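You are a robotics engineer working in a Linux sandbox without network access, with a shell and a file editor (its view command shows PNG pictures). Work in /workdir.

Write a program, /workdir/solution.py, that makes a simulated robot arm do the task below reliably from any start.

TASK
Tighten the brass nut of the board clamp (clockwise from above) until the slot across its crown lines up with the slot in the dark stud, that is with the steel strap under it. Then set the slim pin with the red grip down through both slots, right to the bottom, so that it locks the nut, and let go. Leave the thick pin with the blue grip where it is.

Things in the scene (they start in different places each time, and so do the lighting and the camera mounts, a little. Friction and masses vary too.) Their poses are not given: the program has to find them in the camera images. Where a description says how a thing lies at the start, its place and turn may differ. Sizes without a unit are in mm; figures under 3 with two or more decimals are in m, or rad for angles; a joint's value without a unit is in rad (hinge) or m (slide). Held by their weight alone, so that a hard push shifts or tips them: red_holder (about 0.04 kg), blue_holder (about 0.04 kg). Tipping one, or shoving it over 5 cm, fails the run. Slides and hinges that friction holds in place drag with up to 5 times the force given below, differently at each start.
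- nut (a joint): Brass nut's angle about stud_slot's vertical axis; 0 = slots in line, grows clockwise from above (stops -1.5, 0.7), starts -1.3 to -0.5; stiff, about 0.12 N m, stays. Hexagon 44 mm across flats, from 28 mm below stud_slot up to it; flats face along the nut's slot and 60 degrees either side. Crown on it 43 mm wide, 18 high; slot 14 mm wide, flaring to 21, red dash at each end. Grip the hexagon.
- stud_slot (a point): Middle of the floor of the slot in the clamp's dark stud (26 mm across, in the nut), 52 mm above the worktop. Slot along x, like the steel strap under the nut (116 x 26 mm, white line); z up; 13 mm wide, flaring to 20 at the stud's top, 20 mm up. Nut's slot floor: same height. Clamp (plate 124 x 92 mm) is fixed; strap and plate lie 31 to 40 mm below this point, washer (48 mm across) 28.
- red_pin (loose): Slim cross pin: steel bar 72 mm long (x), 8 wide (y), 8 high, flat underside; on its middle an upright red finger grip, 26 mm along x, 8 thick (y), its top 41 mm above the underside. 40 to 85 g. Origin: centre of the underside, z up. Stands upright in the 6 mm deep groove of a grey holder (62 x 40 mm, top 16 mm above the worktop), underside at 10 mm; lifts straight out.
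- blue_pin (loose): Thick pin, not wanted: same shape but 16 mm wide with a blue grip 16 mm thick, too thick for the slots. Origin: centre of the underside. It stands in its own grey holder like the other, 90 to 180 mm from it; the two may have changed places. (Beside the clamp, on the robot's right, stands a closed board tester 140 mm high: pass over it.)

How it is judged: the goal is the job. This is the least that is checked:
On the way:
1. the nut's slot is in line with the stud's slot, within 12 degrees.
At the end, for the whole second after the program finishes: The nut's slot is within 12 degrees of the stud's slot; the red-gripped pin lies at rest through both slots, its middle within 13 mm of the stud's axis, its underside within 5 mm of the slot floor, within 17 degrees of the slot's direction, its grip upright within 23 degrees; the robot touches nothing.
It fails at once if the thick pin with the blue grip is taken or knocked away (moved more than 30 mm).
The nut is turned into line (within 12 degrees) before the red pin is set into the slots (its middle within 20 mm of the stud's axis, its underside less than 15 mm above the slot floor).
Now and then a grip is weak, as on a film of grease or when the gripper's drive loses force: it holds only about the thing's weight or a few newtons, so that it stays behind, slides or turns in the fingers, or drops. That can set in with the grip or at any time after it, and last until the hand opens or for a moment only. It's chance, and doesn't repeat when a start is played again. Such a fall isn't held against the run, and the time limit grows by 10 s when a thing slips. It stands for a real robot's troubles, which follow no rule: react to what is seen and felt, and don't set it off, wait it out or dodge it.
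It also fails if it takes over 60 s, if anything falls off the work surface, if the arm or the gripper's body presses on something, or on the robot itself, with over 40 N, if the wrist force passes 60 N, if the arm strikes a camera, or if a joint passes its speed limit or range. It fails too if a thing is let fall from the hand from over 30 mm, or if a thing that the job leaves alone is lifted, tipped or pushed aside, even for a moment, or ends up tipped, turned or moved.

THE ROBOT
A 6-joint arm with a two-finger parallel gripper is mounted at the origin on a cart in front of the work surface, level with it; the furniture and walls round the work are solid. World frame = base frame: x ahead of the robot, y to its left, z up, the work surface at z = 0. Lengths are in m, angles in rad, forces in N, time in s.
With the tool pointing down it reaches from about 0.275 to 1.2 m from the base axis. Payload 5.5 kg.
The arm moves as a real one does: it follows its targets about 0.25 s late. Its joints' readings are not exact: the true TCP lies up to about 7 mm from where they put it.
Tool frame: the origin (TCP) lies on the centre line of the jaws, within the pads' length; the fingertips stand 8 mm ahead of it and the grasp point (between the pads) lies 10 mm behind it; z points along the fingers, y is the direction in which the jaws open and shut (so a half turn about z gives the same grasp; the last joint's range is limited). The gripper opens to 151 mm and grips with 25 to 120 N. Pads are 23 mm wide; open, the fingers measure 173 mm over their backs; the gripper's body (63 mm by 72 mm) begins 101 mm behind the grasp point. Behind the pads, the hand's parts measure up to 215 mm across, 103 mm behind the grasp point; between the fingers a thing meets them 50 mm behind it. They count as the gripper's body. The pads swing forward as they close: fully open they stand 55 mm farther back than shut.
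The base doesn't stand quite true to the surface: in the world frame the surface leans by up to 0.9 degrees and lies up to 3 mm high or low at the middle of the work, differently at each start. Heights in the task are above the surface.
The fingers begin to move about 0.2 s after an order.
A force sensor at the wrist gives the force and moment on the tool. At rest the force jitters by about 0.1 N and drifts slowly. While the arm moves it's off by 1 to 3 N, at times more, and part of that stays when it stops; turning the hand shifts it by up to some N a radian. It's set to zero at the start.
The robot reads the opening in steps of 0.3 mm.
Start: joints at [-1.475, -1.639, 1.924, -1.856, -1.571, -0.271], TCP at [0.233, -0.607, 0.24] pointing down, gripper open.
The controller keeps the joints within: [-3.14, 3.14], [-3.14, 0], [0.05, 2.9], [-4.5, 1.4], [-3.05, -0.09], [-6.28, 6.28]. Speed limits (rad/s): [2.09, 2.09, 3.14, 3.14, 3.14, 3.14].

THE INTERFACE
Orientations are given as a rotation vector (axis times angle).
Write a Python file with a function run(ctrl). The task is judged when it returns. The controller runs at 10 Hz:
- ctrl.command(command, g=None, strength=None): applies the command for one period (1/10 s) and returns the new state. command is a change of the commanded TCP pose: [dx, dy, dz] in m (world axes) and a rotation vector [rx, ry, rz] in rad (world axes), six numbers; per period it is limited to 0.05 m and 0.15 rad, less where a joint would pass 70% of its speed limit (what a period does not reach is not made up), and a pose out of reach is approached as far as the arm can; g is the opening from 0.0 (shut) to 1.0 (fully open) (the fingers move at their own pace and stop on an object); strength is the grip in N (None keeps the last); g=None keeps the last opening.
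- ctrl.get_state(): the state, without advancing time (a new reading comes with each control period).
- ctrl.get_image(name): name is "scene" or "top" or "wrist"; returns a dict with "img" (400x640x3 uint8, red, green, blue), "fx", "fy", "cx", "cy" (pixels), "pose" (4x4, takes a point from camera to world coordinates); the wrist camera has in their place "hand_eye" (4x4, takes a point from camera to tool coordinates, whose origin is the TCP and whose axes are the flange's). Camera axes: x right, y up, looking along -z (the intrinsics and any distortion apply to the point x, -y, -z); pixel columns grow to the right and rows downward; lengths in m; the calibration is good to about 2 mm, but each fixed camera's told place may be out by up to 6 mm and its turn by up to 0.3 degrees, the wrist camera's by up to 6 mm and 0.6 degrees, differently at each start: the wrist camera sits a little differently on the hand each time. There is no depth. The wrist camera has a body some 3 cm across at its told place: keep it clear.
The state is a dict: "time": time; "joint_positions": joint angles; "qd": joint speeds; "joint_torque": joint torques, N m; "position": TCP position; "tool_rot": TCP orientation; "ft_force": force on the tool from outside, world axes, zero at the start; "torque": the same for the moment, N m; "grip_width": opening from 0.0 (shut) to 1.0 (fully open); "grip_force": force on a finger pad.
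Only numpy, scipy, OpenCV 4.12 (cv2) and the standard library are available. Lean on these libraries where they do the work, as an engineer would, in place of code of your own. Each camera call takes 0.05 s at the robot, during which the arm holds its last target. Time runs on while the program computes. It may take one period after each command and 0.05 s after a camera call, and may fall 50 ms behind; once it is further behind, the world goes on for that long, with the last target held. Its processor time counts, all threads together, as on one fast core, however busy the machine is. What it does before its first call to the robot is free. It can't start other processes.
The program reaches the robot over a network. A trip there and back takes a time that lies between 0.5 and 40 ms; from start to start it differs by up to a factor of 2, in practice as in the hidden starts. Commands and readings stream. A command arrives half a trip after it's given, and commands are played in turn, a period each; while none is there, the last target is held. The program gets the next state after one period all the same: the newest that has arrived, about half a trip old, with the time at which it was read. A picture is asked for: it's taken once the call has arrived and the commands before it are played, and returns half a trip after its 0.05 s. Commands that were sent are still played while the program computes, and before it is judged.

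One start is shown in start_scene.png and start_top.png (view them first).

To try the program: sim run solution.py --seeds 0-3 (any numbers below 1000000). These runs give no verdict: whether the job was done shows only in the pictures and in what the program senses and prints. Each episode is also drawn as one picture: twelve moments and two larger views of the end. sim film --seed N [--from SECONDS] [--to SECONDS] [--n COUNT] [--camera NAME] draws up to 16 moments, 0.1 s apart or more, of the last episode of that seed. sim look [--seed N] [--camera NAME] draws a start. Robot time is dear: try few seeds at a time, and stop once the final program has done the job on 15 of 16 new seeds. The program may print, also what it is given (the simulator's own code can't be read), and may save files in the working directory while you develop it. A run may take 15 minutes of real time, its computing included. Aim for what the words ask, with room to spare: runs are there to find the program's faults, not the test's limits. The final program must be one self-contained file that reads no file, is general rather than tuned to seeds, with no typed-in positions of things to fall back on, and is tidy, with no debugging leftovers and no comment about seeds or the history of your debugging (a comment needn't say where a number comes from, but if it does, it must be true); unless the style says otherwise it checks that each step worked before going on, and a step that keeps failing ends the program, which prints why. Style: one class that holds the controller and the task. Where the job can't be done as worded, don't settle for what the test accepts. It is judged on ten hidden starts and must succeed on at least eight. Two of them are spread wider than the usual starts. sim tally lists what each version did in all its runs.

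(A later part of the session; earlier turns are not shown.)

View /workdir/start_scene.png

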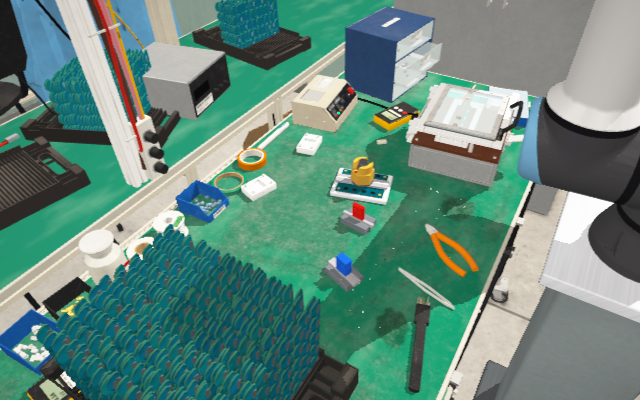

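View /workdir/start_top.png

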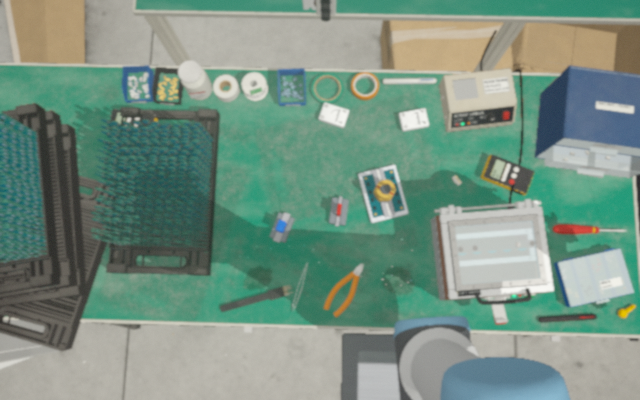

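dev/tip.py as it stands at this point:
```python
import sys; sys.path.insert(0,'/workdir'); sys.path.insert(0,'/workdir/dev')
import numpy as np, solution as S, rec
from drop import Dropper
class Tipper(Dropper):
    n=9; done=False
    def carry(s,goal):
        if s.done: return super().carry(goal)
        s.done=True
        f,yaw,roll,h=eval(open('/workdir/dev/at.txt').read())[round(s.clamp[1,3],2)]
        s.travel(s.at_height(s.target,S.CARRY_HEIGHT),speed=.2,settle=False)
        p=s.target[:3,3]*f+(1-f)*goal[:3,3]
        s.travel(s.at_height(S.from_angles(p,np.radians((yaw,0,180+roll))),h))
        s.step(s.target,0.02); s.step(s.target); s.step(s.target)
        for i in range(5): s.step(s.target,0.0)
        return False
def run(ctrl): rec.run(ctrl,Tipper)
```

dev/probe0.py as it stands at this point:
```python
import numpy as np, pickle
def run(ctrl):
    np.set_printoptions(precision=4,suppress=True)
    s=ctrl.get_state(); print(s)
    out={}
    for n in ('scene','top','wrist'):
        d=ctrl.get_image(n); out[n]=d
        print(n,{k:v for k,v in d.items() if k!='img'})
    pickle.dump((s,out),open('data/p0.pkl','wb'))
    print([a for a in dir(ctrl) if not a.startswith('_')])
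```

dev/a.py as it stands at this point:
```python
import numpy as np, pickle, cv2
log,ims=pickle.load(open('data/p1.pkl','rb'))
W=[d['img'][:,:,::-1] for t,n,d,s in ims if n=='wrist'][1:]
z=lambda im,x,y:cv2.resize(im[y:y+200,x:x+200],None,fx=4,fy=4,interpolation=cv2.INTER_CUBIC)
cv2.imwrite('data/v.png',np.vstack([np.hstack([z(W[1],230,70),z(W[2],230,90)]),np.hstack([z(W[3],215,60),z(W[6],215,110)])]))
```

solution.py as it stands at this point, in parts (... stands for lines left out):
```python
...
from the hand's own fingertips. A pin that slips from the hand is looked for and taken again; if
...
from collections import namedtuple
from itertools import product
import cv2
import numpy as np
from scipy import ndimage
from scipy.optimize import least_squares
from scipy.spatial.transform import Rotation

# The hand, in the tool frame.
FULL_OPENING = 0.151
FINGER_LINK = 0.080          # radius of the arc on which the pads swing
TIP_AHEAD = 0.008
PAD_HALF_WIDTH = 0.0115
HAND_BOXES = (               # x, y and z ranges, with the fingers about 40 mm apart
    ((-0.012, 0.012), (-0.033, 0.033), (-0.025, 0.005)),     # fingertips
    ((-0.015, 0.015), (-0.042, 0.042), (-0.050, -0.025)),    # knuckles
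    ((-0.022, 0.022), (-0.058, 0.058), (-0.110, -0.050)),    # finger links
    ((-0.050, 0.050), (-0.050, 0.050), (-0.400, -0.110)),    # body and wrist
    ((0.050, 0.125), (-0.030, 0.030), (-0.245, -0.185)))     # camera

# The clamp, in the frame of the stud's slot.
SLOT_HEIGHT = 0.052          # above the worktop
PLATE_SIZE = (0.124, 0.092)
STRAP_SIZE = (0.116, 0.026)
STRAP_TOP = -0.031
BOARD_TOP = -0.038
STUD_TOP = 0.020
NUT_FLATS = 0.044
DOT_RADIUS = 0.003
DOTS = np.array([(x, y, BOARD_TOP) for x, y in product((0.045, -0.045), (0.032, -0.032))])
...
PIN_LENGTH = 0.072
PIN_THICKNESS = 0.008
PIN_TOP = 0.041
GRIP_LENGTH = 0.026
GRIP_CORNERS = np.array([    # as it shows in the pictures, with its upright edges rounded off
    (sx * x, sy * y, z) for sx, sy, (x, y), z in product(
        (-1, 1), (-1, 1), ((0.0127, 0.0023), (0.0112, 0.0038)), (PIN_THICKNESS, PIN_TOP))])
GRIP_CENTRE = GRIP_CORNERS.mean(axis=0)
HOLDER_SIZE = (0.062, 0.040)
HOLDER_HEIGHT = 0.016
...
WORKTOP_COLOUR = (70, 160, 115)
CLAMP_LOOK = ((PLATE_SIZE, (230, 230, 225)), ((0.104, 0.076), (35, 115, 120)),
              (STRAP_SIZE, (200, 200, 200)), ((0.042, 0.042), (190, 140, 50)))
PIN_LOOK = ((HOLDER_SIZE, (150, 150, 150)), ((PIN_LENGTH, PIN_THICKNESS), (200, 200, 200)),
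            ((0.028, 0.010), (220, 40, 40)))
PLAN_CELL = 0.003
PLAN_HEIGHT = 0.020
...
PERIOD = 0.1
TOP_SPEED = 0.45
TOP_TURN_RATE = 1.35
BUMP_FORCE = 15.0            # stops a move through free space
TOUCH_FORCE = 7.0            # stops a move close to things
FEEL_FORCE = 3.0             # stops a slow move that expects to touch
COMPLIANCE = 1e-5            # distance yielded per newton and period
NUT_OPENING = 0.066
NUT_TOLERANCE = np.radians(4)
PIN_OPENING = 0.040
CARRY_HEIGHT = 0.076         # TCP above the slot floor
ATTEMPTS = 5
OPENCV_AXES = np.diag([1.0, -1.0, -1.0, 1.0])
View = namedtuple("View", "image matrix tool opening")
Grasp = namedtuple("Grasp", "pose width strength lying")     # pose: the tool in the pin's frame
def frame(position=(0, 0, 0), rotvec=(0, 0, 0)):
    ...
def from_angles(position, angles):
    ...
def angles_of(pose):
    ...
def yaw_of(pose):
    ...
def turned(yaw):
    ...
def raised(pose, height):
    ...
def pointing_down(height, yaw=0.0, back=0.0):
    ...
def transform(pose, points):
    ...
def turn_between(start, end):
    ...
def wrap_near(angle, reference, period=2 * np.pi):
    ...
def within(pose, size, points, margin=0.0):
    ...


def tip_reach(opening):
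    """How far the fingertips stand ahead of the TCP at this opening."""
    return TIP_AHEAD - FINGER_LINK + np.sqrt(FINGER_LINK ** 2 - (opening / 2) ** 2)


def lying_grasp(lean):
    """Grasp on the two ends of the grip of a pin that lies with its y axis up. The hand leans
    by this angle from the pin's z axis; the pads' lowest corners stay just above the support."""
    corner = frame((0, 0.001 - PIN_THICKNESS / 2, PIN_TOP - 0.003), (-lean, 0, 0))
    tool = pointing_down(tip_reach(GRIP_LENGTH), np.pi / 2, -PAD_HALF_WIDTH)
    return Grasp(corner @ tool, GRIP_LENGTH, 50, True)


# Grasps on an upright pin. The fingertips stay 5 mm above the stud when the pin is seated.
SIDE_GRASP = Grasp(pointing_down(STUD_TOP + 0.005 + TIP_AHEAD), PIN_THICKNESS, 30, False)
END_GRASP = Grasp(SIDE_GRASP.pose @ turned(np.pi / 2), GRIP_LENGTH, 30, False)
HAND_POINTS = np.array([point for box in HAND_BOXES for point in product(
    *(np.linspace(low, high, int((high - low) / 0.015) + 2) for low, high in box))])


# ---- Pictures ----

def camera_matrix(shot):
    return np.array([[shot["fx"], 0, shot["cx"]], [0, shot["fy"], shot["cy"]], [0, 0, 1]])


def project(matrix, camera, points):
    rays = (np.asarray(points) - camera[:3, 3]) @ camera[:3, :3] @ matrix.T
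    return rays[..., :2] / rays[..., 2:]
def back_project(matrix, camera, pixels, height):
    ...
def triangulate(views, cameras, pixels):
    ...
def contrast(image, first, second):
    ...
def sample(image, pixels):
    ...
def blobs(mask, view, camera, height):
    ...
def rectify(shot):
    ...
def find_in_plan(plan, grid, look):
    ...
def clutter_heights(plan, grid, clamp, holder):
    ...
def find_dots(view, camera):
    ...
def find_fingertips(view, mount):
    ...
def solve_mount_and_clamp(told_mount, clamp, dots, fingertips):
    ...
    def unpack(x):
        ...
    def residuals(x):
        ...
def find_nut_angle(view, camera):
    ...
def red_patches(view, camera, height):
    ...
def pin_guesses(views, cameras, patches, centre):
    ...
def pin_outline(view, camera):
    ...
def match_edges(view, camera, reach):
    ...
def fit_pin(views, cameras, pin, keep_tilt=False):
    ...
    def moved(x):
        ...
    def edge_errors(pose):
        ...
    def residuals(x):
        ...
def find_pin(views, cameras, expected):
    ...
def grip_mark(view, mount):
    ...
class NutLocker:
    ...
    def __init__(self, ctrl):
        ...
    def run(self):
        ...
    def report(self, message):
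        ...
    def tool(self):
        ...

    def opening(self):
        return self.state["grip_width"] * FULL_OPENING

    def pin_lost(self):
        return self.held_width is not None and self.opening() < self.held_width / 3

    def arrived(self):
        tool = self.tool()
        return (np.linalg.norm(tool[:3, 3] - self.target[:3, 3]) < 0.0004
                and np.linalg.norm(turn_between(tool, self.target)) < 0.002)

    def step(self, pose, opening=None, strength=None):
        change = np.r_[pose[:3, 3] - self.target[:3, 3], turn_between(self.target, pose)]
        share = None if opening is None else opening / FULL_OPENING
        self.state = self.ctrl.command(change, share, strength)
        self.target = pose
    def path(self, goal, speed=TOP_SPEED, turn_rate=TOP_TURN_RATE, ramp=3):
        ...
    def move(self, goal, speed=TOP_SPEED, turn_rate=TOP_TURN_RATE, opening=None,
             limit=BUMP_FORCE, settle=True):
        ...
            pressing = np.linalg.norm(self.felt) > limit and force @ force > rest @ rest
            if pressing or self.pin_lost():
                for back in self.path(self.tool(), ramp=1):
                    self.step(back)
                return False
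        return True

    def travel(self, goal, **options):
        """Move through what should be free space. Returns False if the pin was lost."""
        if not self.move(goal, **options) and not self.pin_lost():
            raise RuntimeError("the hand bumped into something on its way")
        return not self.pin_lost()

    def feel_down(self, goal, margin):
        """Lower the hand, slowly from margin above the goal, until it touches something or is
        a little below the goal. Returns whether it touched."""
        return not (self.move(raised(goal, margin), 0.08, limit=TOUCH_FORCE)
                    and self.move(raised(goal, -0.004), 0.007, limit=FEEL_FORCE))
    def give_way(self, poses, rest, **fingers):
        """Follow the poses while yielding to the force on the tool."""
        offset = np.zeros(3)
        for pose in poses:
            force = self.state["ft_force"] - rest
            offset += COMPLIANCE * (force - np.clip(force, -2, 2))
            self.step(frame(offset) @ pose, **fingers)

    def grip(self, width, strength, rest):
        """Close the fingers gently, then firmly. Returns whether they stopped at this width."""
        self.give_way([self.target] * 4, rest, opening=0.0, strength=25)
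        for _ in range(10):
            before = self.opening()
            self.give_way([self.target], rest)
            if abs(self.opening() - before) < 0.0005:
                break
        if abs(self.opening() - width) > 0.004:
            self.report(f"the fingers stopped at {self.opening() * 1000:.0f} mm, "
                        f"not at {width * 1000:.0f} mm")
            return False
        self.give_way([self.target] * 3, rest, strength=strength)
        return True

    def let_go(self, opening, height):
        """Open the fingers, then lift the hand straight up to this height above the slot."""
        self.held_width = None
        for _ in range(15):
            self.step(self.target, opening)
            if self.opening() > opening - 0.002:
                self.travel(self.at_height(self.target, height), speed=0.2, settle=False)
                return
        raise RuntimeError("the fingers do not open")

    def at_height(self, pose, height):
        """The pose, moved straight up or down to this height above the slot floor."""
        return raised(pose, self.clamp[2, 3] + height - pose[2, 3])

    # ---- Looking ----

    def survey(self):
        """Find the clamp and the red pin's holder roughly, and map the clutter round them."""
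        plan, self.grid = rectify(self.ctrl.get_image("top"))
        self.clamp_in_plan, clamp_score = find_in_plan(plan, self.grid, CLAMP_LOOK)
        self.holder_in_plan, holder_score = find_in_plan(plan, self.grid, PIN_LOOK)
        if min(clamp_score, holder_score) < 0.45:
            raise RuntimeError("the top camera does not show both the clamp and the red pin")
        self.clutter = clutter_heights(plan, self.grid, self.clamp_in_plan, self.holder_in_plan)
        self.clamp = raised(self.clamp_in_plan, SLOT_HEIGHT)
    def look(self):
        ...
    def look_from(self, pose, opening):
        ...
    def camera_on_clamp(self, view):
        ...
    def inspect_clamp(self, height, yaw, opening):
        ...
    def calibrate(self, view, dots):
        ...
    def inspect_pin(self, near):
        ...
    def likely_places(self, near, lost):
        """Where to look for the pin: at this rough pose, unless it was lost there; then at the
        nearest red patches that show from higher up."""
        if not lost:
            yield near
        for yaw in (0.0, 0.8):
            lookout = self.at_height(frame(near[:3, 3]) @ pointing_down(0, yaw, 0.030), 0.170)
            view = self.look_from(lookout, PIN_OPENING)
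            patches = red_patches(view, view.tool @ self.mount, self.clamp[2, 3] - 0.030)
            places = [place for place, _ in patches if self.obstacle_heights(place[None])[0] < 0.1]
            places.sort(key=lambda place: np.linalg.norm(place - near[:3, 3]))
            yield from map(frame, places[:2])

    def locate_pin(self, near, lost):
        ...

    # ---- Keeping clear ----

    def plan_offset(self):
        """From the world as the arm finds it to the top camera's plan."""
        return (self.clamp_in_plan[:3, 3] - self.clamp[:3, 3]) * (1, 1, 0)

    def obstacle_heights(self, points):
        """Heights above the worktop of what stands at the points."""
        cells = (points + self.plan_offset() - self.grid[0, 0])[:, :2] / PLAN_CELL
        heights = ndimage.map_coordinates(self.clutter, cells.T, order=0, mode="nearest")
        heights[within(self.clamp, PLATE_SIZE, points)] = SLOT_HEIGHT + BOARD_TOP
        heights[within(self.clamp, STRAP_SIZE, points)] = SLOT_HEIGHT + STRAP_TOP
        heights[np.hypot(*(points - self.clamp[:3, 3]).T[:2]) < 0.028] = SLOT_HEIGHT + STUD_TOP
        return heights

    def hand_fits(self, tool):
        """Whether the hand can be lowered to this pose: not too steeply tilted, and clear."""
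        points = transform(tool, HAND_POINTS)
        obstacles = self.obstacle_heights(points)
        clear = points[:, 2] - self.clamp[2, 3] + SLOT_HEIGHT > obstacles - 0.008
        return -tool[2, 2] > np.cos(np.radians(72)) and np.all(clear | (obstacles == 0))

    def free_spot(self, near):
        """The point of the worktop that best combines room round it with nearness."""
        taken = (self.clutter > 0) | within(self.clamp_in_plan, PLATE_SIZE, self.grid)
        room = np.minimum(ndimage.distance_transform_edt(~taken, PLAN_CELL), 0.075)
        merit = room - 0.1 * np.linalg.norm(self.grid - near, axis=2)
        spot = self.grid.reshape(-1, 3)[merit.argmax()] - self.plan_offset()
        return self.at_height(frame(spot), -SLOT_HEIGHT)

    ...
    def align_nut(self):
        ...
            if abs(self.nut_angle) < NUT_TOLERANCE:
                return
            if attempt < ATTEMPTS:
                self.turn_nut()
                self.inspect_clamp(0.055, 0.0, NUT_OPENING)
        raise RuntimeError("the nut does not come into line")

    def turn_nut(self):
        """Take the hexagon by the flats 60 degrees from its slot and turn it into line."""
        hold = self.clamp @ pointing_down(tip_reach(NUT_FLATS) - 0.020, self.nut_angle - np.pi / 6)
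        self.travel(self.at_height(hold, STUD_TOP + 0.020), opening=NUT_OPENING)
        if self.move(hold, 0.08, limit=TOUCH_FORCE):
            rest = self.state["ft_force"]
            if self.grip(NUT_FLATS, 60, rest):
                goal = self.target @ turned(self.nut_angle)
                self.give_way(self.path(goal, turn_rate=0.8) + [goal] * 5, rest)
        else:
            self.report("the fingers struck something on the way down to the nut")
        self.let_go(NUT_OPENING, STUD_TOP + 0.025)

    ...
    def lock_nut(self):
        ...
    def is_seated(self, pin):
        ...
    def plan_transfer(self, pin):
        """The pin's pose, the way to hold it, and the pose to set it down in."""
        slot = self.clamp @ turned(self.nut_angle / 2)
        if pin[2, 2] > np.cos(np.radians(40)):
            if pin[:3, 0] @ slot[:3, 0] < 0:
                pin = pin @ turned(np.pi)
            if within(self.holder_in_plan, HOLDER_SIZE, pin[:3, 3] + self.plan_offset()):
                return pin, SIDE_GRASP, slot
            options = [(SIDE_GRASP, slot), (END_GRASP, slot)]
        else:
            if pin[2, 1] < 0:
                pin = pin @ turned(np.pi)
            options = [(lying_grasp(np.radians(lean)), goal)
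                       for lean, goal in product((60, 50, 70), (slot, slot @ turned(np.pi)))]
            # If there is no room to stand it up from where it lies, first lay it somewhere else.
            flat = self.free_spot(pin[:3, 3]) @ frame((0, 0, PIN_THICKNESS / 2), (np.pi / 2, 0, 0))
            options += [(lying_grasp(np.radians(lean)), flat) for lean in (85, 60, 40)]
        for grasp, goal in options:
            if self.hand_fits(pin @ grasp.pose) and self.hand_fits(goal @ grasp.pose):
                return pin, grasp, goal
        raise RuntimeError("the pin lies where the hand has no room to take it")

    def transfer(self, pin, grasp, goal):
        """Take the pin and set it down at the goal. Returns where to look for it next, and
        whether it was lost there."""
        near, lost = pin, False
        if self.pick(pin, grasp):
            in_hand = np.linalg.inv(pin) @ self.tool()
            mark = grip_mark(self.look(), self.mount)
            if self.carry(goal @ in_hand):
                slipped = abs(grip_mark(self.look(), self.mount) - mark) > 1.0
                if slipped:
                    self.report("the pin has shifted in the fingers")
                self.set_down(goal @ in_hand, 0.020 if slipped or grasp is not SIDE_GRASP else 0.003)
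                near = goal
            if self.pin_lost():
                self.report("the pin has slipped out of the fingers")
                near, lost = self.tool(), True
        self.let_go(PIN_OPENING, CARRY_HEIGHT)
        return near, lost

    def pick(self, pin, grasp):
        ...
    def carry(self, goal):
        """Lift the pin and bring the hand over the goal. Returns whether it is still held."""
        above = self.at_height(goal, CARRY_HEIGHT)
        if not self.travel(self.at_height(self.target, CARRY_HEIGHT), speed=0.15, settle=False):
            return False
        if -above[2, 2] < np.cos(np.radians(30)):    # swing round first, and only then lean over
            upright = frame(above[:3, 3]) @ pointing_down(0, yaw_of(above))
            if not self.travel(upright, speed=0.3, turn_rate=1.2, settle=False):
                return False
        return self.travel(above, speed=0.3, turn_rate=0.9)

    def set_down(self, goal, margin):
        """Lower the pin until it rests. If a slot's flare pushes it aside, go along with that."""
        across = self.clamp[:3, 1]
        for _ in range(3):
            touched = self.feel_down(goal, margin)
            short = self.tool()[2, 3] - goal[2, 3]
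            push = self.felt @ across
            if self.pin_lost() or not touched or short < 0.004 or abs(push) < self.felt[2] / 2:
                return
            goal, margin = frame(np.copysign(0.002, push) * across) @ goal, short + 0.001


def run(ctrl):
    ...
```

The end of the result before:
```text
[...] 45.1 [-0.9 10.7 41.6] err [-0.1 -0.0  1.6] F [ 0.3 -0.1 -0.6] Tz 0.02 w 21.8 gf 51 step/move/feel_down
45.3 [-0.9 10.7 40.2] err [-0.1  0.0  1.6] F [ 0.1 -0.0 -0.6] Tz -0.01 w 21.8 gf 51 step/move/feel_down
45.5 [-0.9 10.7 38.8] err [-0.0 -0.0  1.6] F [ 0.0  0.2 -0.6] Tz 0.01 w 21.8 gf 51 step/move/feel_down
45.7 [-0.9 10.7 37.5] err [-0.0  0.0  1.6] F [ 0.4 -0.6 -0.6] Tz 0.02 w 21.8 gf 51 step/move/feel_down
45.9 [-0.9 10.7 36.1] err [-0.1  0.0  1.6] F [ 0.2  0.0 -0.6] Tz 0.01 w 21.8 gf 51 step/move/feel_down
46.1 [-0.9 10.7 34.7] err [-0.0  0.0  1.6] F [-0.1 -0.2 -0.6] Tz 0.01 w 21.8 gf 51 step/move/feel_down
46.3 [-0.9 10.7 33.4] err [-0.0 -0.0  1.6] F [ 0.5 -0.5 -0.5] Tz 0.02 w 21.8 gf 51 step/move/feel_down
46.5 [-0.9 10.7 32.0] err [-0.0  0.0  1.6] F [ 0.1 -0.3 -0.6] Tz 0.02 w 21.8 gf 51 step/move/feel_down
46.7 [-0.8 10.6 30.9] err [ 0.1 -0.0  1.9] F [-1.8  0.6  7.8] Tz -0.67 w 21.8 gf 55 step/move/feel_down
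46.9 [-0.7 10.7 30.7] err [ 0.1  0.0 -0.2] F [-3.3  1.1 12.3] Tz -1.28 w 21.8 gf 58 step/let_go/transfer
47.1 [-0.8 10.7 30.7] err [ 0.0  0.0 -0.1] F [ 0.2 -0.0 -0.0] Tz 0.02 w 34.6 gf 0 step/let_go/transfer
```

```bash
cd /workdir; python3 - <<'E'
s=open('solution.py').read()
def rep(a,b):
    global s
    assert s.count(a)==1,a
    s=s.replace(a,b)
rep('''    ((-0.012, 0.012), (-0.033, 0.033), (-0.025, 0.005)),     # fingertips
    ((-0.015, 0.015), (-0.042, 0.042), (-0.050, -0.025)),    # knuckles
''','''    ((-0.012, 0.012), (0.013, 0.033), (-0.025, 0.005)),      # fingertips
    ((-0.012, 0.012), (-0.033, -0.013), (-0.025, 0.005)),
    ((-0.015, 0.015), (0.013, 0.042), (-0.050, -0.025)),     # knuckles
    ((-0.015, 0.015), (-0.042, -0.013), (-0.050, -0.025)),
''')
rep("# x, y and z ranges, with the fingers about 40 mm apart","# x, y and z ranges, for openings from 26 to 40 mm")
rep('''    def arrived(self):
        tool = self.tool()
        return (np.linalg.norm(tool[:3, 3] - self.target[:3, 3]) < 0.0004
                and np.linalg.norm(turn_between(tool, self.target)) < 0.002)
''','''    def arrived(self, distance=0.0004, angle=0.002):
        tool = self.tool()
        return (np.linalg.norm(tool[:3, 3] - self.target[:3, 3]) < distance
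                and np.linalg.norm(turn_between(tool, self.target)) < angle)
''')
rep('''    def travel(self, goal, **options):
        """Move through what should be free space. Returns False if the pin was lost."""
        if not self.move(goal, **options) and not self.pin_lost():
            raise RuntimeError("the hand bumped into something on its way")
        return not self.pin_lost()
''','''    def travel(self, goal, settle=True, **options):
        """Move through what should be free space. Returns False if the pin was lost."""
        for _ in range(3):
            if not self.move(goal, settle=settle, **options):
                if self.pin_lost():
                    return False
                raise RuntimeError("the hand bumped into something on its way")
            if not settle or self.arrived(0.001, 0.005):
                return True
            self.target = self.tool()        # the controller cut a command short: make it up
        raise RuntimeError("the arm cannot reach a pose that it needs")
''')
a=s.index('    def grip(self, width'); b=s.index('    def at_height')
s=s[:a]+'''    def grip(self, width, strength, rest):
        """Close the fingers gently, then firmly. Returns whether they hold a thing this wide."""
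        opening = self.opening()
        for _ in range(3):
            self.give_way([self.target] * 4, rest, opening=0.0, strength=25)
            for _ in range(10):
                before = self.opening()
                self.give_way([self.target], rest)
                if abs(self.opening() - before) < 0.0005:
                    break
            if abs(self.opening() - width) > 0.004:
                self.report(f"the fingers stopped at {self.opening() * 1000:.0f} mm, "
                            f"not at {width * 1000:.0f} mm")
                return False
            self.give_way([self.target] * 3, rest, strength=strength)
            if self.state["grip_force"] > strength / 2:
                return True
            self.report("the grip feels weak")
            self.open_fingers(opening)
        return False

    def open_fingers(self, opening):
        self.held_width = None
        for _ in range(15):
            self.step(self.target, opening)
            if self.opening() > opening - 0.002:
                return
        raise RuntimeError("the fingers do not open")

    def let_go(self, opening, height):
        """Open the fingers, then lift the hand straight up to this height above the slot floor."""
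        self.open_fingers(opening)
        self.travel(self.at_height(self.target, height), speed=0.2, settle=False)

'''+s[b:]
rep('''                self.set_down(goal @ in_hand, 0.020 if slipped or grasp is not SIDE_GRASP else 0.003)
''','''                # How far above the goal the pin might first touch.
                margin = 0.020 if slipped else 0.003 if grasp is SIDE_GRASP else 0.010
                self.set_down(goal @ in_hand, margin)
''')
rep('''        if -above[2, 2] < np.cos(np.radians(30)):    # swing round first, and only then lean over
            upright = frame(above[:3, 3]) @ pointing_down(0, yaw_of(above))
            if not self.travel(upright, speed=0.3, turn_rate=1.2, settle=False):
                return False
        return self.travel(above, speed=0.3, turn_rate=0.9)
''','''        if -above[2, 2] > np.cos(np.radians(35)):
            return self.travel(above, speed=0.3, turn_rate=1.2)
        # Swing round first, and only then lean over.
        upright = frame(above[:3, 3]) @ pointing_down(0, yaw_of(above))
        return (self.travel(upright, speed=0.3, turn_rate=1.2, settle=False)
                and self.travel(above, turn_rate=0.9))
''')
rep("        for _ in range(3):\n            touched","        for _ in range(4):\n            touched")
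rep("abs(push) < self.felt[2] / 2","abs(push) < 0.3 * self.felt[2]")
rep("np.copysign(0.002, push)","np.copysign(0.0025, push)")
rep("T[:2]) < 0.028]","T[:2]) < 0.027]")
open('solution.py','w').write(s)
E
echo "{0.21:(.3,-19,0,.0),0.09:(.137,3,0,.032)}" > dev/at.txt; sim run dev/tip.py --seeds 2-3
```

```text
seed 2: ran (45.16 s, 1.57 s of it while the program computed)
  peaks (forces smoothed over 0.04 s; joint_speed as a share of its limit): {'wrist_N': 22.37, 'joint_speed': 0.5}
  printed:
      6.1 s  the nut is 50.7 degrees out of line
     13.6 s  the nut is 0.4 degrees out of line
     17.0 s  the pin is at (-41.1, 182.6, -42.0) mm from the slot, tilted 0 degrees
       pin [-16.   0.  -0.] grasp [  0.   0. 180.] goal [0. 0. 0.] [ 0.  0. -0.]
     23.7 s  the pin has slipped out of the fingers
     29.2 s  the pin is at (-13.6, 55.5, -53.4) mm from the slot, tilted 0 degrees
       pin [-0.  0. -0.] grasp [-90.   0. 180.] goal [0. 0. 0.] [ 0.  0. -0.]
     43.7 s  the pin is at (0.5, 0.1, -0.2) mm from the slot, tilted 0 degrees
     43.7 s  done: the pin lies at the bottom of both slots
    rec 13 mount mm [ 3.1 -1.3  2.2] clamp [0.5476 0.2103 0.055 ] [ 0.006 -0.006 -0.326]
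seed 3: ran (49.62 s, 1.36 s of it while the program computed)
  peaks (forces smoothed over 0.04 s; joint_speed as a share of its limit): {'wrist_N': 21.87, 'joint_speed': 0.51}
  printed:
      5.5 s  the nut is 29.7 degrees out of line
     12.3 s  the nut is 0.1 degrees out of line
     15.9 s  the pin is at (71.0, 289.0, -42.8) mm from the slot, tilted 1 degrees
       pin [-36.   1.  -1.] grasp [  0.   0. 180.] goal [-0.  0.  0.] [0. 0. 0.]
     22.9 s  the pin has slipped out of the fingers
     28.3 s  the pin is at (-6.4, 60.8, -50.4) mm from the slot, tilted 90 degrees
       pin [-178.   -1.   90.] grasp [ 90.  60. 180.] goal [-0.  0.  0.] [0. 0. 0.]
     48.1 s  the pin is at (-1.2, 1.7, -0.8) mm from the slot, tilted 1 degrees
     48.1 s  done: the pin lies at the bottom of both slots
    rec 14 mount mm [-2.7 -1.7  4.6] clamp [0.5322 0.0898 0.0526] [ 0.001 -0.021  0.063]
seed 2 drawn, picture: /workdir/pics/film_17_2.png
seed 3 drawn, picture: /workdir/pics/film_17_3.png
2 run
```

```bash
cd /workdir; python3 - <<'E'
s=open('solution.py').read()
def rep(a,b):
    global s
    assert s.count(a)==1,a
    s=s.replace(a,b)
a=s.index('HAND_BOXES = ('); b=s.index('\n# The clamp, in the frame')
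s=s[:a]+s[b:]
a=s.index('HAND_POINTS = np.array'); b=s.index('\n\n# ---- Pictures')
s=s[:a]+s[b:]
rep('''def lying_grasp(lean):''','''def hand_points(width, opening):
    """Points that fill the room the hand takes, in the tool frame, as it closes to this width."""
    inner, outer = width / 2, opening / 2
    boxes = (                                                         # x, y and z ranges
        ((-0.012, 0.012), (inner, outer + 0.013), (-0.025, 0.005)),   # fingertip
        ((-0.015, 0.015), (inner, outer + 0.022), (-0.050, -0.025)),  # knuckle
        ((-0.022, 0.022), (0.0, outer + 0.038), (-0.110, -0.050)),    # finger links
        ((-0.050, 0.050), (0.0, 0.050), (-0.400, -0.110)),            # body and wrist
        ((0.050, 0.125), (0.0, 0.030), (-0.245, -0.185)))             # camera
    half = np.array([point for box in boxes for point in product(
        *(np.linspace(low, high, int((high - low) / 0.015) + 2) for low, high in box))])
    return np.r_[half, half * (1, -1, 1)]


def lying_grasp(lean):''')
a=s.index('    def obstacle_heights'); b=s.index('    def free_spot')
s=s[:a]+'''    def clutter_at(self, points):
        """Heights above the worktop of what stands at the points, leaving out the clamp."""
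        cells = (points + self.plan_offset() - self.grid[0, 0])[:, :2] / PLAN_CELL
        return ndimage.map_coordinates(self.clutter, cells.T, order=0, mode="nearest")

    def count_clashes(self, points, heights):
        """How many points lie well below the heights of the things that stand there."""
        above_worktop = points[:, 2] - self.clamp[2, 3] + SLOT_HEIGHT
        return np.count_nonzero((heights > 0) & (above_worktop < heights - 0.008))

    def hand_fits(self, pin, grasp):
        """Whether the hand can be lowered to this grasp: not too steeply tilted, and clear."""
        tool = pin @ grasp.pose
        points = transform(tool, hand_points(grasp.width, PIN_OPENING))
        heights = self.clutter_at(points)
        heights[within(self.clamp, PLATE_SIZE, points)] = SLOT_HEIGHT + BOARD_TOP
        heights[within(self.clamp, STRAP_SIZE, points)] = SLOT_HEIGHT + STRAP_TOP
        heights[np.hypot(*(points - self.clamp[:3, 3]).T[:2]) < 0.027] = SLOT_HEIGHT + STUD_TOP
        return -tool[2, 2] > np.cos(np.radians(72)) and not self.count_clashes(points, heights)

'''+s[b:]
rep("self.obstacle_heights(place[None])","self.clutter_at(place[None])")
rep("self.hand_fits(pin @ grasp.pose) and self.hand_fits(goal @ grasp.pose)","self.hand_fits(pin, grasp) and self.hand_fits(goal, grasp)")
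rep('''    def turn_nut(self):
        """Take the hexagon by the flats 60 degrees from its slot and turn it into line."""
        hold = self.clamp @ pointing_down(tip_reach(NUT_FLATS) - 0.020, self.nut_angle - np.pi / 6)
''','''    def nut_hold(self):
        """Tool pose on that pair of the hexagon's flats which leaves the hand most room to turn."""
        hand = hand_points(NUT_FLATS, NUT_OPENING)

        def clashes(hold):
            points = np.concatenate([transform(hold @ turned(turn), hand)
                                     for turn in np.linspace(0, self.nut_angle, 5)])
            return self.count_clashes(points, self.clutter_at(points))

        return min((self.clamp @ pointing_down(tip_reach(NUT_FLATS) - 0.020, self.nut_angle + yaw)
                    for yaw in np.radians((-30, 30, -90))), key=clashes)

    def turn_nut(self):
        hold = self.nut_hold()
''')
open('solution.py','w').write(s)
E
for s in $(seq 20 35); do sim look --seed $s --camera top; done > data/looks.txt
cat > dev/i.py <<'E'
exec(open('dev/ld.py').read())
s,o=pickle.load(open('data/p0.pkl','rb'));T=[]
class C:
    def get_state(_): return s
    def get_image(_,n): return sh
for l in open('data/looks.txt'):
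    sh=dict(o['top']); sh['img']=cv2.imread(l.split()[-1])[:,:,::-1].copy()
    t=NutLocker(C()); t.survey(); plan,grid=rectify(sh)
    ch=[]
    for a in (.5,1.3):
        t.nut_angle=a; t0=time.time(); ch.append(round(np.degrees(yaw_of(inv(t.clamp)@t.nut_hold())-a)))
    print(t.clamp[:2,3].round(3)*1e3,round(np.degrees(yaw_of(t.clamp))),t.holder_in_plan[:2,3]*1e3,round(np.degrees(yaw_of(t.holder_in_plan))),np.array([find_in_plan(plan,grid,k)[1] for k in (CLAMP_LOOK,PIN_LOOK)]),ch,t.hand_fits(raised(t.holder_in_plan,.01),SIDE_GRASP),round(time.time()-t0,2))
    im=sh['img'][:,:,::-1].copy()
    for p in (t.clamp_in_plan,t.holder_in_plan): cv2.circle(im,tuple(project(camera_matrix(sh),sh['pose']@OPENCV_AXES,p[:3,3]+[0,0,.02]).astype(int)),20,(0,255,255),1)
    T.append(im[90:330,170:520])
cv2.imwrite('data/v.png',np.vstack([np.hstack(T[i:i+4]) for i in range(0,16,4)]))
E
python3 dev/i.py
```

View /workdir/data/v.png

```text
[495. 216.] 0 [539.54 353.95] 30 [0.73 0.76] [-30, -30] True 0.84
[582.  90.] -20 [449.54 362.95] -40 [0.74 0.86] [-30, -30] True 0.71
[486. 135.] 10 [497.54 365.95] 20 [0.71 0.9 ] [-30, -30] True 0.83
[573.  87.] -20 [575.54 287.95] -40 [0.77 0.78] [-30, -30] True 0.72
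[489. 222.] 0 [635.54 242.95] -30 [0.81 0.81] [-30, -30] True 0.75
[486. 198.] -10 [572.54 299.95] -10 [0.76 0.84] [-30, -30] True 0.67
[444. 117.] 10 [485.54 281.95] -20 [0.79 0.87] [-30, -30] True 0.67
[492. 159.] -10 [452.54 362.95] -20 [0.79 0.87] [-30, -30] True 0.81
[591. 111.] -20 [521.54 287.95] 20 [0.76 0.85] [-30, -30] True 0.68
[414. 150.] -10 [488.54 245.95] -30 [0.83 0.88] [-30, -30] True 0.79
[594.  54.] 0 [449.54 302.95] -30 [0.71 0.82] [-30, -30] True 0.75
[579. 138.] 0 [596.54 245.95] -10 [0.68 0.82] [-30, -30] True 0.69
[516. 246.] -10 [389.54 434.95] 30 [0.82 0.9 ] [-30, -30] True 0.75
[429. 147.] -10 [464.54 263.95] 10 [0.81 0.84] [-30, -30] True 0.71
[525. 171.] 10 [473.54 440.95] 30 [0.8  0.88] [-30, -30] False 0.81
[501. 258.] 20 [374.54 425.95] 10 [0.84 0.83] [-30, -30] True 0.67
```

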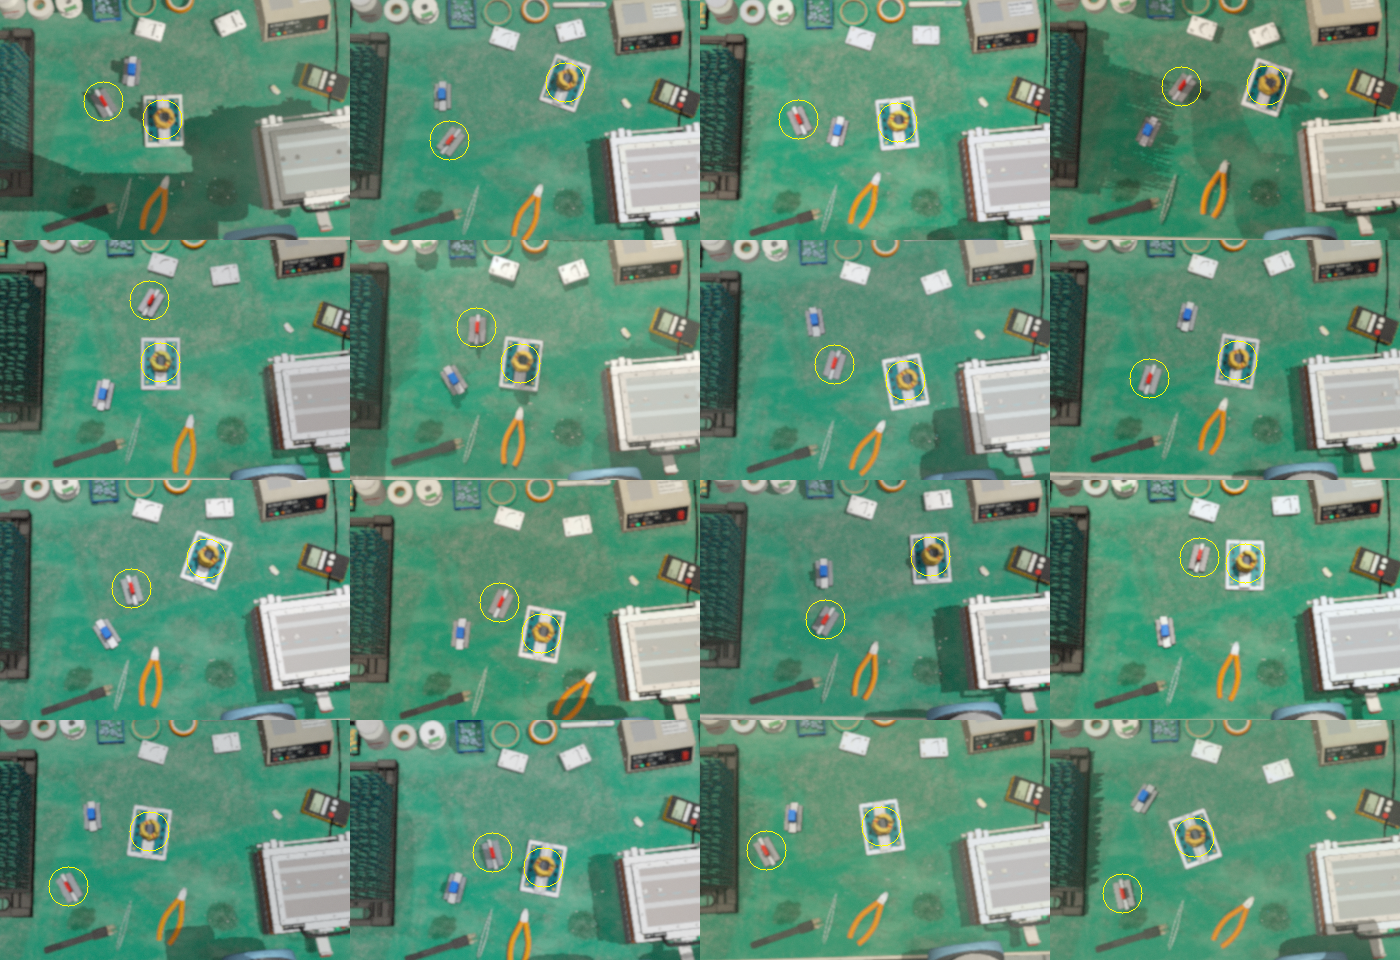

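```bash
cd /workdir; python3 - <<'E'
s=open('solution.py').read()
def rep(a,b):
    global s
    assert s.count(a)==1,a
    s=s.replace(a,b)
rep('''            if within(self.holder_in_plan, HOLDER_SIZE, pin[:3, 3] + self.plan_offset()):
                return pin, SIDE_GRASP, slot
''','')
rep('''        raise RuntimeError("the pin lies where''','''        # The map is cautious, and a pin that stands in its holder is made to be lifted out.
        if upright and within(self.holder_in_plan, HOLDER_SIZE, pin[:3, 3] + self.plan_offset()):
            return pin, SIDE_GRASP, slot
        raise RuntimeError("the pin lies where''')
rep('''        if pin[2, 2] > np.cos(np.radians(40)):
''','''        upright = pin[2, 2] > np.cos(np.radians(40))
        if upright:
''')
open('solution.py','w').write(s)
E
sed -n '/^class NutLocker/,$p' solution.py; awk 'length>100{print FILENAME": "FNR}' solution.py; wc -l solution.py
```

```text
class NutLocker:
    """Holds the controller and carries out the task. A step that cannot be made to work raises
    RuntimeError with the reason."""

    def __init__(self, ctrl):
        self.ctrl = ctrl
        self.state = ctrl.get_state()
        self.target = self.tool()            # the commanded tool pose
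        self.felt = np.zeros(3)              # the force that last stopped a move
        self.held_width = None               # of the pin, while it is being carried
        self.told_mount = self.mount = None  # the wrist camera in the tool frame
        self.clamp = self.nut_angle = None
        self.clamp_views, self.dots = [], []
        self.grid = self.clutter = self.clamp_in_plan = self.holder_in_plan = None

    def run(self):
        try:
            self.survey()
            self.align_nut()
            self.lock_nut()
            self.report("done: the pin lies at the bottom of both slots")
        except RuntimeError as failure:
            self.report(f"stopped: {failure}")

    def report(self, message):
        print(f"{self.state['time']:5.1f} s  {message}")

    # ---- Moving ----

    def tool(self):
        return frame(self.state["position"], self.state["tool_rot"])

    def opening(self):
        return self.state["grip_width"] * FULL_OPENING

    def pin_lost(self):
        return self.held_width is not None and self.opening() < self.held_width / 3

    def arrived(self, distance=0.0004, angle=0.002):
        tool = self.tool()
        return (np.linalg.norm(tool[:3, 3] - self.target[:3, 3]) < distance
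                and np.linalg.norm(turn_between(tool, self.target)) < angle)

    def step(self, pose, opening=None, strength=None):
        change = np.r_[pose[:3, 3] - self.target[:3, 3], turn_between(self.target, pose)]
        share = None if opening is None else opening / FULL_OPENING
        self.state = self.ctrl.command(change, share, strength)
        self.target = pose

    def path(self, goal, speed=TOP_SPEED, turn_rate=TOP_TURN_RATE, ramp=3):
        """Poses, a period apart, on the straight way to the goal. Yaw and tilt change evenly;
        the yaw goes the long way round where the short way would wind up the last joint."""
        joints = self.state["joint_positions"]
        origin, first = self.target[:3, 3], angles_of(self.target)
        first[0] = wrap_near(first[0], joints[0] - joints[5])
        last = wrap_near(angles_of(goal), first)
        if abs(last[0]) > 1.5 * np.pi:
            last[0] = wrap_near(last[0], 0)
        shift, turn = goal[:3, 3] - origin, last - first
        duration = max(np.linalg.norm(shift) / speed, np.linalg.norm(turn) / turn_rate)
        pace = np.convolve(np.ones(int(duration / PERIOD) + 1), np.ones(ramp))
        return [from_angles(origin + share * shift, first + share * turn)
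                for share in np.cumsum(pace) / pace.sum()]

    def move(self, goal, speed=TOP_SPEED, turn_rate=TOP_TURN_RATE, opening=None,
             limit=BUMP_FORCE, settle=True):
        """Move to the goal. Stops and returns False on meeting a force or losing the pin."""
        rest = self.state["ft_force"]
        poses = self.path(goal, speed, turn_rate)
        for count, pose in enumerate(poses + [goal] * (12 if settle else 0)):
            if count >= len(poses) and self.arrived():
                break
            self.step(pose, opening)
            force = self.state["ft_force"]
            self.felt = force - rest
            pressing = np.linalg.norm(self.felt) > limit and force @ force > rest @ rest
            if pressing or self.pin_lost():
                for back in self.path(self.tool(), ramp=1):
                    self.step(back)
                return False
        return True

    def travel(self, goal, settle=True, **options):
        """Move through what should be free space. Returns False if the pin was lost."""
        for _ in range(3):
            if not self.move(goal, settle=settle, **options):
                if self.pin_lost():
                    return False
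                raise RuntimeError("the hand bumped into something on its way")
            if not settle or self.arrived(0.001, 0.005):
                return True
            self.target = self.tool()        # the controller cut a command short: make it up
        raise RuntimeError("the arm cannot reach a pose that it needs")

    def feel_down(self, goal, margin):
        """Lower the hand, slowly from margin above the goal, until it touches something or is
        a little below the goal. Returns whether it touched."""
        return not (self.move(raised(goal, margin), 0.08, limit=TOUCH_FORCE)
                    and self.move(raised(goal, -0.004), 0.007, limit=FEEL_FORCE))

    def give_way(self, poses, rest, **fingers):
        """Follow the poses while yielding to the force on the tool."""
        offset = np.zeros(3)
        for pose in poses:
            force = self.state["ft_force"] - rest
            offset += COMPLIANCE * (force - np.clip(force, -2, 2))
            self.step(frame(offset) @ pose, **fingers)

    def grip(self, width, strength, rest):
        """Close the fingers gently, then firmly. Returns whether they hold a thing this wide."""
        opening = self.opening()
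        for _ in range(3):
            self.give_way([self.target] * 4, rest, opening=0.0, strength=25)
            for _ in range(10):
                before = self.opening()
                self.give_way([self.target], rest)
                if abs(self.opening() - before) < 0.0005:
                    break
            if abs(self.opening() - width) > 0.004:
                self.report(f"the fingers stopped at {self.opening() * 1000:.0f} mm, "
                            f"not at {width * 1000:.0f} mm")
                return False
            self.give_way([self.target] * 3, rest, strength=strength)
            if self.state["grip_force"] > strength / 2:
                return True
            self.report("the grip feels weak")
            self.open_fingers(opening)
        return False

    def open_fingers(self, opening):
        self.held_width = None
        for _ in range(15):
            self.step(self.target, opening)
            if self.opening() > opening - 0.002:
                return
        raise RuntimeError("the fingers do not open")

    def let_go(self, opening, height):
        """Open the fingers, then lift the hand straight up to this height above the slot floor."""
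        self.open_fingers(opening)
        self.travel(self.at_height(self.target, height), speed=0.2, settle=False)

    def at_height(self, pose, height):
        """The pose, moved straight up or down to this height above the slot floor."""
        return raised(pose, self.clamp[2, 3] + height - pose[2, 3])

    # ---- Looking ----

    def survey(self):
        """Find the clamp and the red pin's holder roughly, and map the clutter round them."""
        plan, self.grid = rectify(self.ctrl.get_image("top"))
        self.clamp_in_plan, clamp_score = find_in_plan(plan, self.grid, CLAMP_LOOK)
        self.holder_in_plan, holder_score = find_in_plan(plan, self.grid, PIN_LOOK)
        if min(clamp_score, holder_score) < 0.45:
            raise RuntimeError("the top camera does not show both the clamp and the red pin")
        self.clutter = clutter_heights(plan, self.grid, self.clamp_in_plan, self.holder_in_plan)
        self.clamp = raised(self.clamp_in_plan, SLOT_HEIGHT)

    def look(self):
        shot = self.ctrl.get_image("wrist")
        self.state = self.ctrl.get_state()
        if self.mount is None:
            self.told_mount = self.mount = shot["hand_eye"] @ OPENCV_AXES
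        return View(shot["img"], camera_matrix(shot), self.tool(), self.opening())

    def look_from(self, pose, opening):
        self.travel(pose, opening=opening)
        return self.look()

    def camera_on_clamp(self, view):
        return np.linalg.inv(self.clamp) @ view.tool @ self.mount

    def inspect_clamp(self, height, yaw, opening):
        """Look at the clamp; refine its pose and the camera's mount, and measure the nut."""
        for turn, back in ((0, 0.035), (0.4, 0.020), (-0.4, 0.045)):
            view = self.look_from(self.clamp @ pointing_down(height, yaw + turn, back), opening)
            dots = find_dots(view, self.camera_on_clamp(view))
            if len(dots) >= 3:
                self.calibrate(view, dots)
                self.nut_angle = find_nut_angle(view, self.camera_on_clamp(view))
                if self.nut_angle is not None:
                    return
        raise RuntimeError("cannot make out the clamp and its nut with the wrist camera")

    def calibrate(self, view, dots):
        self.clamp_views.append(view)
        self.dots += [(view, *dot) for dot in dots]
        self.mount, self.clamp = solve_mount_and_clamp(self.told_mount, self.clamp, self.dots, [])
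        if len(self.clamp_views) > 1:    # only now is the mount known well enough to find them
            tips = [(v, *edge) for v in self.clamp_views for edge in find_fingertips(v, self.mount)]
            self.mount, self.clamp = solve_mount_and_clamp(
                self.told_mount, self.clamp, self.dots, tips)

    def inspect_pin(self, near):
        """The pin's pose from two views over its rough pose, or None if it is not seen there."""
        yaw = wrap_near(yaw_of(near), yaw_of(self.clamp), np.pi)
        place = self.at_height(frame(near[:3, 3], (0, 0, yaw)), -0.010)
        stand = place @ frame((-0.025, 0, 0.090))
        # Only the last joint turns between the views, so the arm's errors spare the baseline.
        swing = np.copysign(0.5, yaw_of(self.target) - yaw)
        views = [self.look_from(stand @ pointing_down(0, turn), PIN_OPENING)
                 for turn in (swing, -swing)]
        return find_pin(views, [view.tool @ self.mount for view in views], place[:3, 3])

    def likely_places(self, near, lost):
        """Where to look for the pin: at this rough pose, unless it was lost there; then at the
        nearest red patches that show from higher up."""
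        if not lost:
            yield near
        for yaw in (0.0, 0.8):
            lookout = self.at_height(frame(near[:3, 3]) @ pointing_down(0, yaw, 0.030), 0.170)
            view = self.look_from(lookout, PIN_OPENING)
            patches = red_patches(view, view.tool @ self.mount, self.clamp[2, 3] - 0.030)
            places = [place for place, _ in patches if self.clutter_at(place[None])[0] < 0.1]
            places.sort(key=lambda place: np.linalg.norm(place - near[:3, 3]))
            yield from map(frame, places[:2])

    def locate_pin(self, near, lost):
        for place in self.likely_places(near, lost):
            pin = self.inspect_pin(place)
            if pin is not None:
                return pin
        raise RuntimeError("cannot find the red pin")

    # ---- Keeping clear ----

    def plan_offset(self):
        """From the world as the arm finds it to the top camera's plan."""
        return (self.clamp_in_plan[:3, 3] - self.clamp[:3, 3]) * (1, 1, 0)

    def clutter_at(self, points):
        """Heights above the worktop of what stands at the points, leaving out the clamp."""
        cells = (points + self.plan_offset() - self.grid[0, 0])[:, :2] / PLAN_CELL
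        return ndimage.map_coordinates(self.clutter, cells.T, order=0, mode="nearest")

    def count_clashes(self, points, heights):
        """How many points lie well below the heights of the things that stand there."""
        above_worktop = points[:, 2] - self.clamp[2, 3] + SLOT_HEIGHT
        return np.count_nonzero((heights > 0) & (above_worktop < heights - 0.008))

    def hand_fits(self, pin, grasp):
        """Whether the hand can be lowered to this grasp: not too steeply tilted, and clear."""
        tool = pin @ grasp.pose
        points = transform(tool, hand_points(grasp.width, PIN_OPENING))
        heights = self.clutter_at(points)
        heights[within(self.clamp, PLATE_SIZE, points)] = SLOT_HEIGHT + BOARD_TOP
        heights[within(self.clamp, STRAP_SIZE, points)] = SLOT_HEIGHT + STRAP_TOP
        heights[np.hypot(*(points - self.clamp[:3, 3]).T[:2]) < 0.027] = SLOT_HEIGHT + STUD_TOP
        return -tool[2, 2] > np.cos(np.radians(72)) and not self.count_clashes(points, heights)

    def free_spot(self, near):
        """The point of the worktop that best combines room round it with nearness."""
        taken = (self.clutter > 0) | within(self.clamp_in_plan, PLATE_SIZE, self.grid)
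        room = np.minimum(ndimage.distance_transform_edt(~taken, PLAN_CELL), 0.075)
        merit = room - 0.1 * np.linalg.norm(self.grid - near, axis=2)
        spot = self.grid.reshape(-1, 3)[merit.argmax()] - self.plan_offset()
        return self.at_height(frame(spot), -SLOT_HEIGHT)

    # ---- The nut ----

    def align_nut(self):
        self.inspect_clamp(0.120, -0.8, FULL_OPENING)
        self.inspect_clamp(0.060, self.nut_angle - np.pi / 6, NUT_OPENING)
        for attempt in range(ATTEMPTS + 1):
            self.report(f"the nut is {np.degrees(self.nut_angle):.1f} degrees out of line")
            if abs(self.nut_angle) < NUT_TOLERANCE:
                return
            if attempt < ATTEMPTS:
                self.turn_nut()
                self.inspect_clamp(0.055, 0.0, NUT_OPENING)
        raise RuntimeError("the nut does not come into line")

    def nut_hold(self):
        """Tool pose on that pair of the hexagon's flats which leaves the hand most room to turn."""
        hand = hand_points(NUT_FLATS, NUT_OPENING)

        def clashes(hold):
            points = np.concatenate([transform(hold @ turned(turn), hand)
                                     for turn in np.linspace(0, self.nut_angle, 5)])
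            return self.count_clashes(points, self.clutter_at(points))

        return min((self.clamp @ pointing_down(tip_reach(NUT_FLATS) - 0.020, self.nut_angle + yaw)
                    for yaw in np.radians((-30, 30, -90))), key=clashes)

    def turn_nut(self):
        hold = self.nut_hold()
        self.travel(self.at_height(hold, STUD_TOP + 0.020), opening=NUT_OPENING)
        if self.move(hold, 0.08, limit=TOUCH_FORCE):
            rest = self.state["ft_force"]
            if self.grip(NUT_FLATS, 60, rest):
                goal = self.target @ turned(self.nut_angle)
                self.give_way(self.path(goal, turn_rate=0.8) + [goal] * 5, rest)
        else:
            self.report("the fingers struck something on the way down to the nut")
        self.let_go(NUT_OPENING, STUD_TOP + 0.025)

    # ---- The pin ----

    def lock_nut(self):
        near, lost = frame(-self.plan_offset()) @ self.holder_in_plan, False
        for attempt in range(ATTEMPTS + 1):
            pin = self.locate_pin(near, lost)
            if self.is_seated(pin):
                return
            if attempt < ATTEMPTS:
                near, lost = self.transfer(*self.plan_transfer(pin))
        raise RuntimeError("the pin keeps failing to reach the bottom of the slots")

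    def is_seated(self, pin):
        pose = np.linalg.inv(self.clamp) @ pin
        self.report("the pin is at ({:.1f}, {:.1f}, {:.1f}) mm from the slot, tilted {:.0f} degrees"
                    .format(*pose[:3, 3] * 1000, np.degrees(np.arccos(min(pose[2, 2], 1)))))
        return (np.hypot(*pose[:2, 3]) < 0.007 and abs(pose[2, 3]) < 0.004
                and abs(pose[0, 0]) > np.cos(np.radians(10)) and pose[2, 2] > np.cos(np.radians(12)))

    def plan_transfer(self, pin):
        """The pin's pose, the way to hold it, and the pose to set it down in."""
        slot = self.clamp @ turned(self.nut_angle / 2)
        upright = pin[2, 2] > np.cos(np.radians(40))
        if upright:
            if pin[:3, 0] @ slot[:3, 0] < 0:
                pin = pin @ turned(np.pi)
            options = [(SIDE_GRASP, slot), (END_GRASP, slot)]
        else:
            if pin[2, 1] < 0:
                pin = pin @ turned(np.pi)
            options = [(lying_grasp(np.radians(lean)), goal)
                       for lean, goal in product((60, 50, 70), (slot, slot @ turned(np.pi)))]
            # If there is no room to stand it up from where it lies, first lay it somewhere else.
            flat = self.free_spot(pin[:3, 3]) @ frame((0, 0, PIN_THICKNESS / 2), (np.pi / 2, 0, 0))
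            options += [(lying_grasp(np.radians(lean)), flat) for lean in (85, 60, 40)]
        for grasp, goal in options:
            if self.hand_fits(pin, grasp) and self.hand_fits(goal, grasp):
                return pin, grasp, goal
        # The map is cautious, and a pin that stands in its holder is made to be lifted out.
        if upright and within(self.holder_in_plan, HOLDER_SIZE, pin[:3, 3] + self.plan_offset()):
            return pin, SIDE_GRASP, slot
        raise RuntimeError("the pin lies where the hand has no room to take it")

    def transfer(self, pin, grasp, goal):
        """Take the pin and set it down at the goal. Returns where to look for it next, and
        whether it was lost there."""
        near, lost = pin, False
        if self.pick(pin, grasp):
            in_hand = np.linalg.inv(pin) @ self.tool()
            mark = grip_mark(self.look(), self.mount)
            if self.carry(goal @ in_hand):
                slipped = abs(grip_mark(self.look(), self.mount) - mark) > 1.0
                if slipped:
                    self.report("the pin has shifted in the fingers")
                # How far above the goal the pin might first touch.
                margin = 0.020 if slipped else 0.003 if grasp is SIDE_GRASP else 0.010
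                self.set_down(goal @ in_hand, margin)
                near = goal
            if self.pin_lost():
                self.report("the pin has slipped out of the fingers")
                near, lost = self.tool(), True
        self.let_go(PIN_OPENING, CARRY_HEIGHT)
        return near, lost

    def pick(self, pin, grasp):
        hold = pin @ grasp.pose
        self.travel(self.at_height(hold, CARRY_HEIGHT), turn_rate=1.2, settle=False)
        self.travel(raised(hold, 0.030), speed=0.25, opening=PIN_OPENING)
        if grasp.lying:
            # Find the support by touch, then leave room for the pads to swing forward.
            swing = tip_reach(grasp.width) - tip_reach(PIN_OPENING)
            touched = self.feel_down(hold, 0.003)
            self.move(raised(self.tool(), swing + 0.0007) if touched else hold)
        elif not self.move(hold, 0.08, limit=TOUCH_FORCE):
            self.report("the fingers struck something on the way down to the pin")
            return False
        if self.grip(grasp.width, grasp.strength, self.state["ft_force"]):
            self.held_width = grasp.width
        return self.held_width is not None

    def carry(self, goal):
        """Lift the pin and bring the hand over the goal. Returns whether it is still held."""
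        above = self.at_height(goal, CARRY_HEIGHT)
        if not self.travel(self.at_height(self.target, CARRY_HEIGHT), speed=0.15, settle=False):
            return False
        if -above[2, 2] > np.cos(np.radians(35)):
            return self.travel(above, speed=0.3, turn_rate=1.2)
        # Swing round first, and only then lean over.
        upright = frame(above[:3, 3]) @ pointing_down(0, yaw_of(above))
        return (self.travel(upright, speed=0.3, turn_rate=1.2, settle=False)
                and self.travel(above, turn_rate=0.9))

    def set_down(self, goal, margin):
        """Lower the pin until it rests. If a slot's flare pushes it aside, go along with that."""
        across = self.clamp[:3, 1]
        for _ in range(4):
            touched = self.feel_down(goal, margin)
            short = self.tool()[2, 3] - goal[2, 3]
            push = self.felt @ across
            if self.pin_lost() or not touched or short < 0.004 or abs(push) < 0.3 * self.felt[2]:
                return
            goal, margin = frame(np.copysign(0.0025, push) * across) @ goal, short + 0.001


def run(ctrl):
    NutLocker(ctrl).run()
solution.py: 432
solution.py: 759
847 solution.py
```

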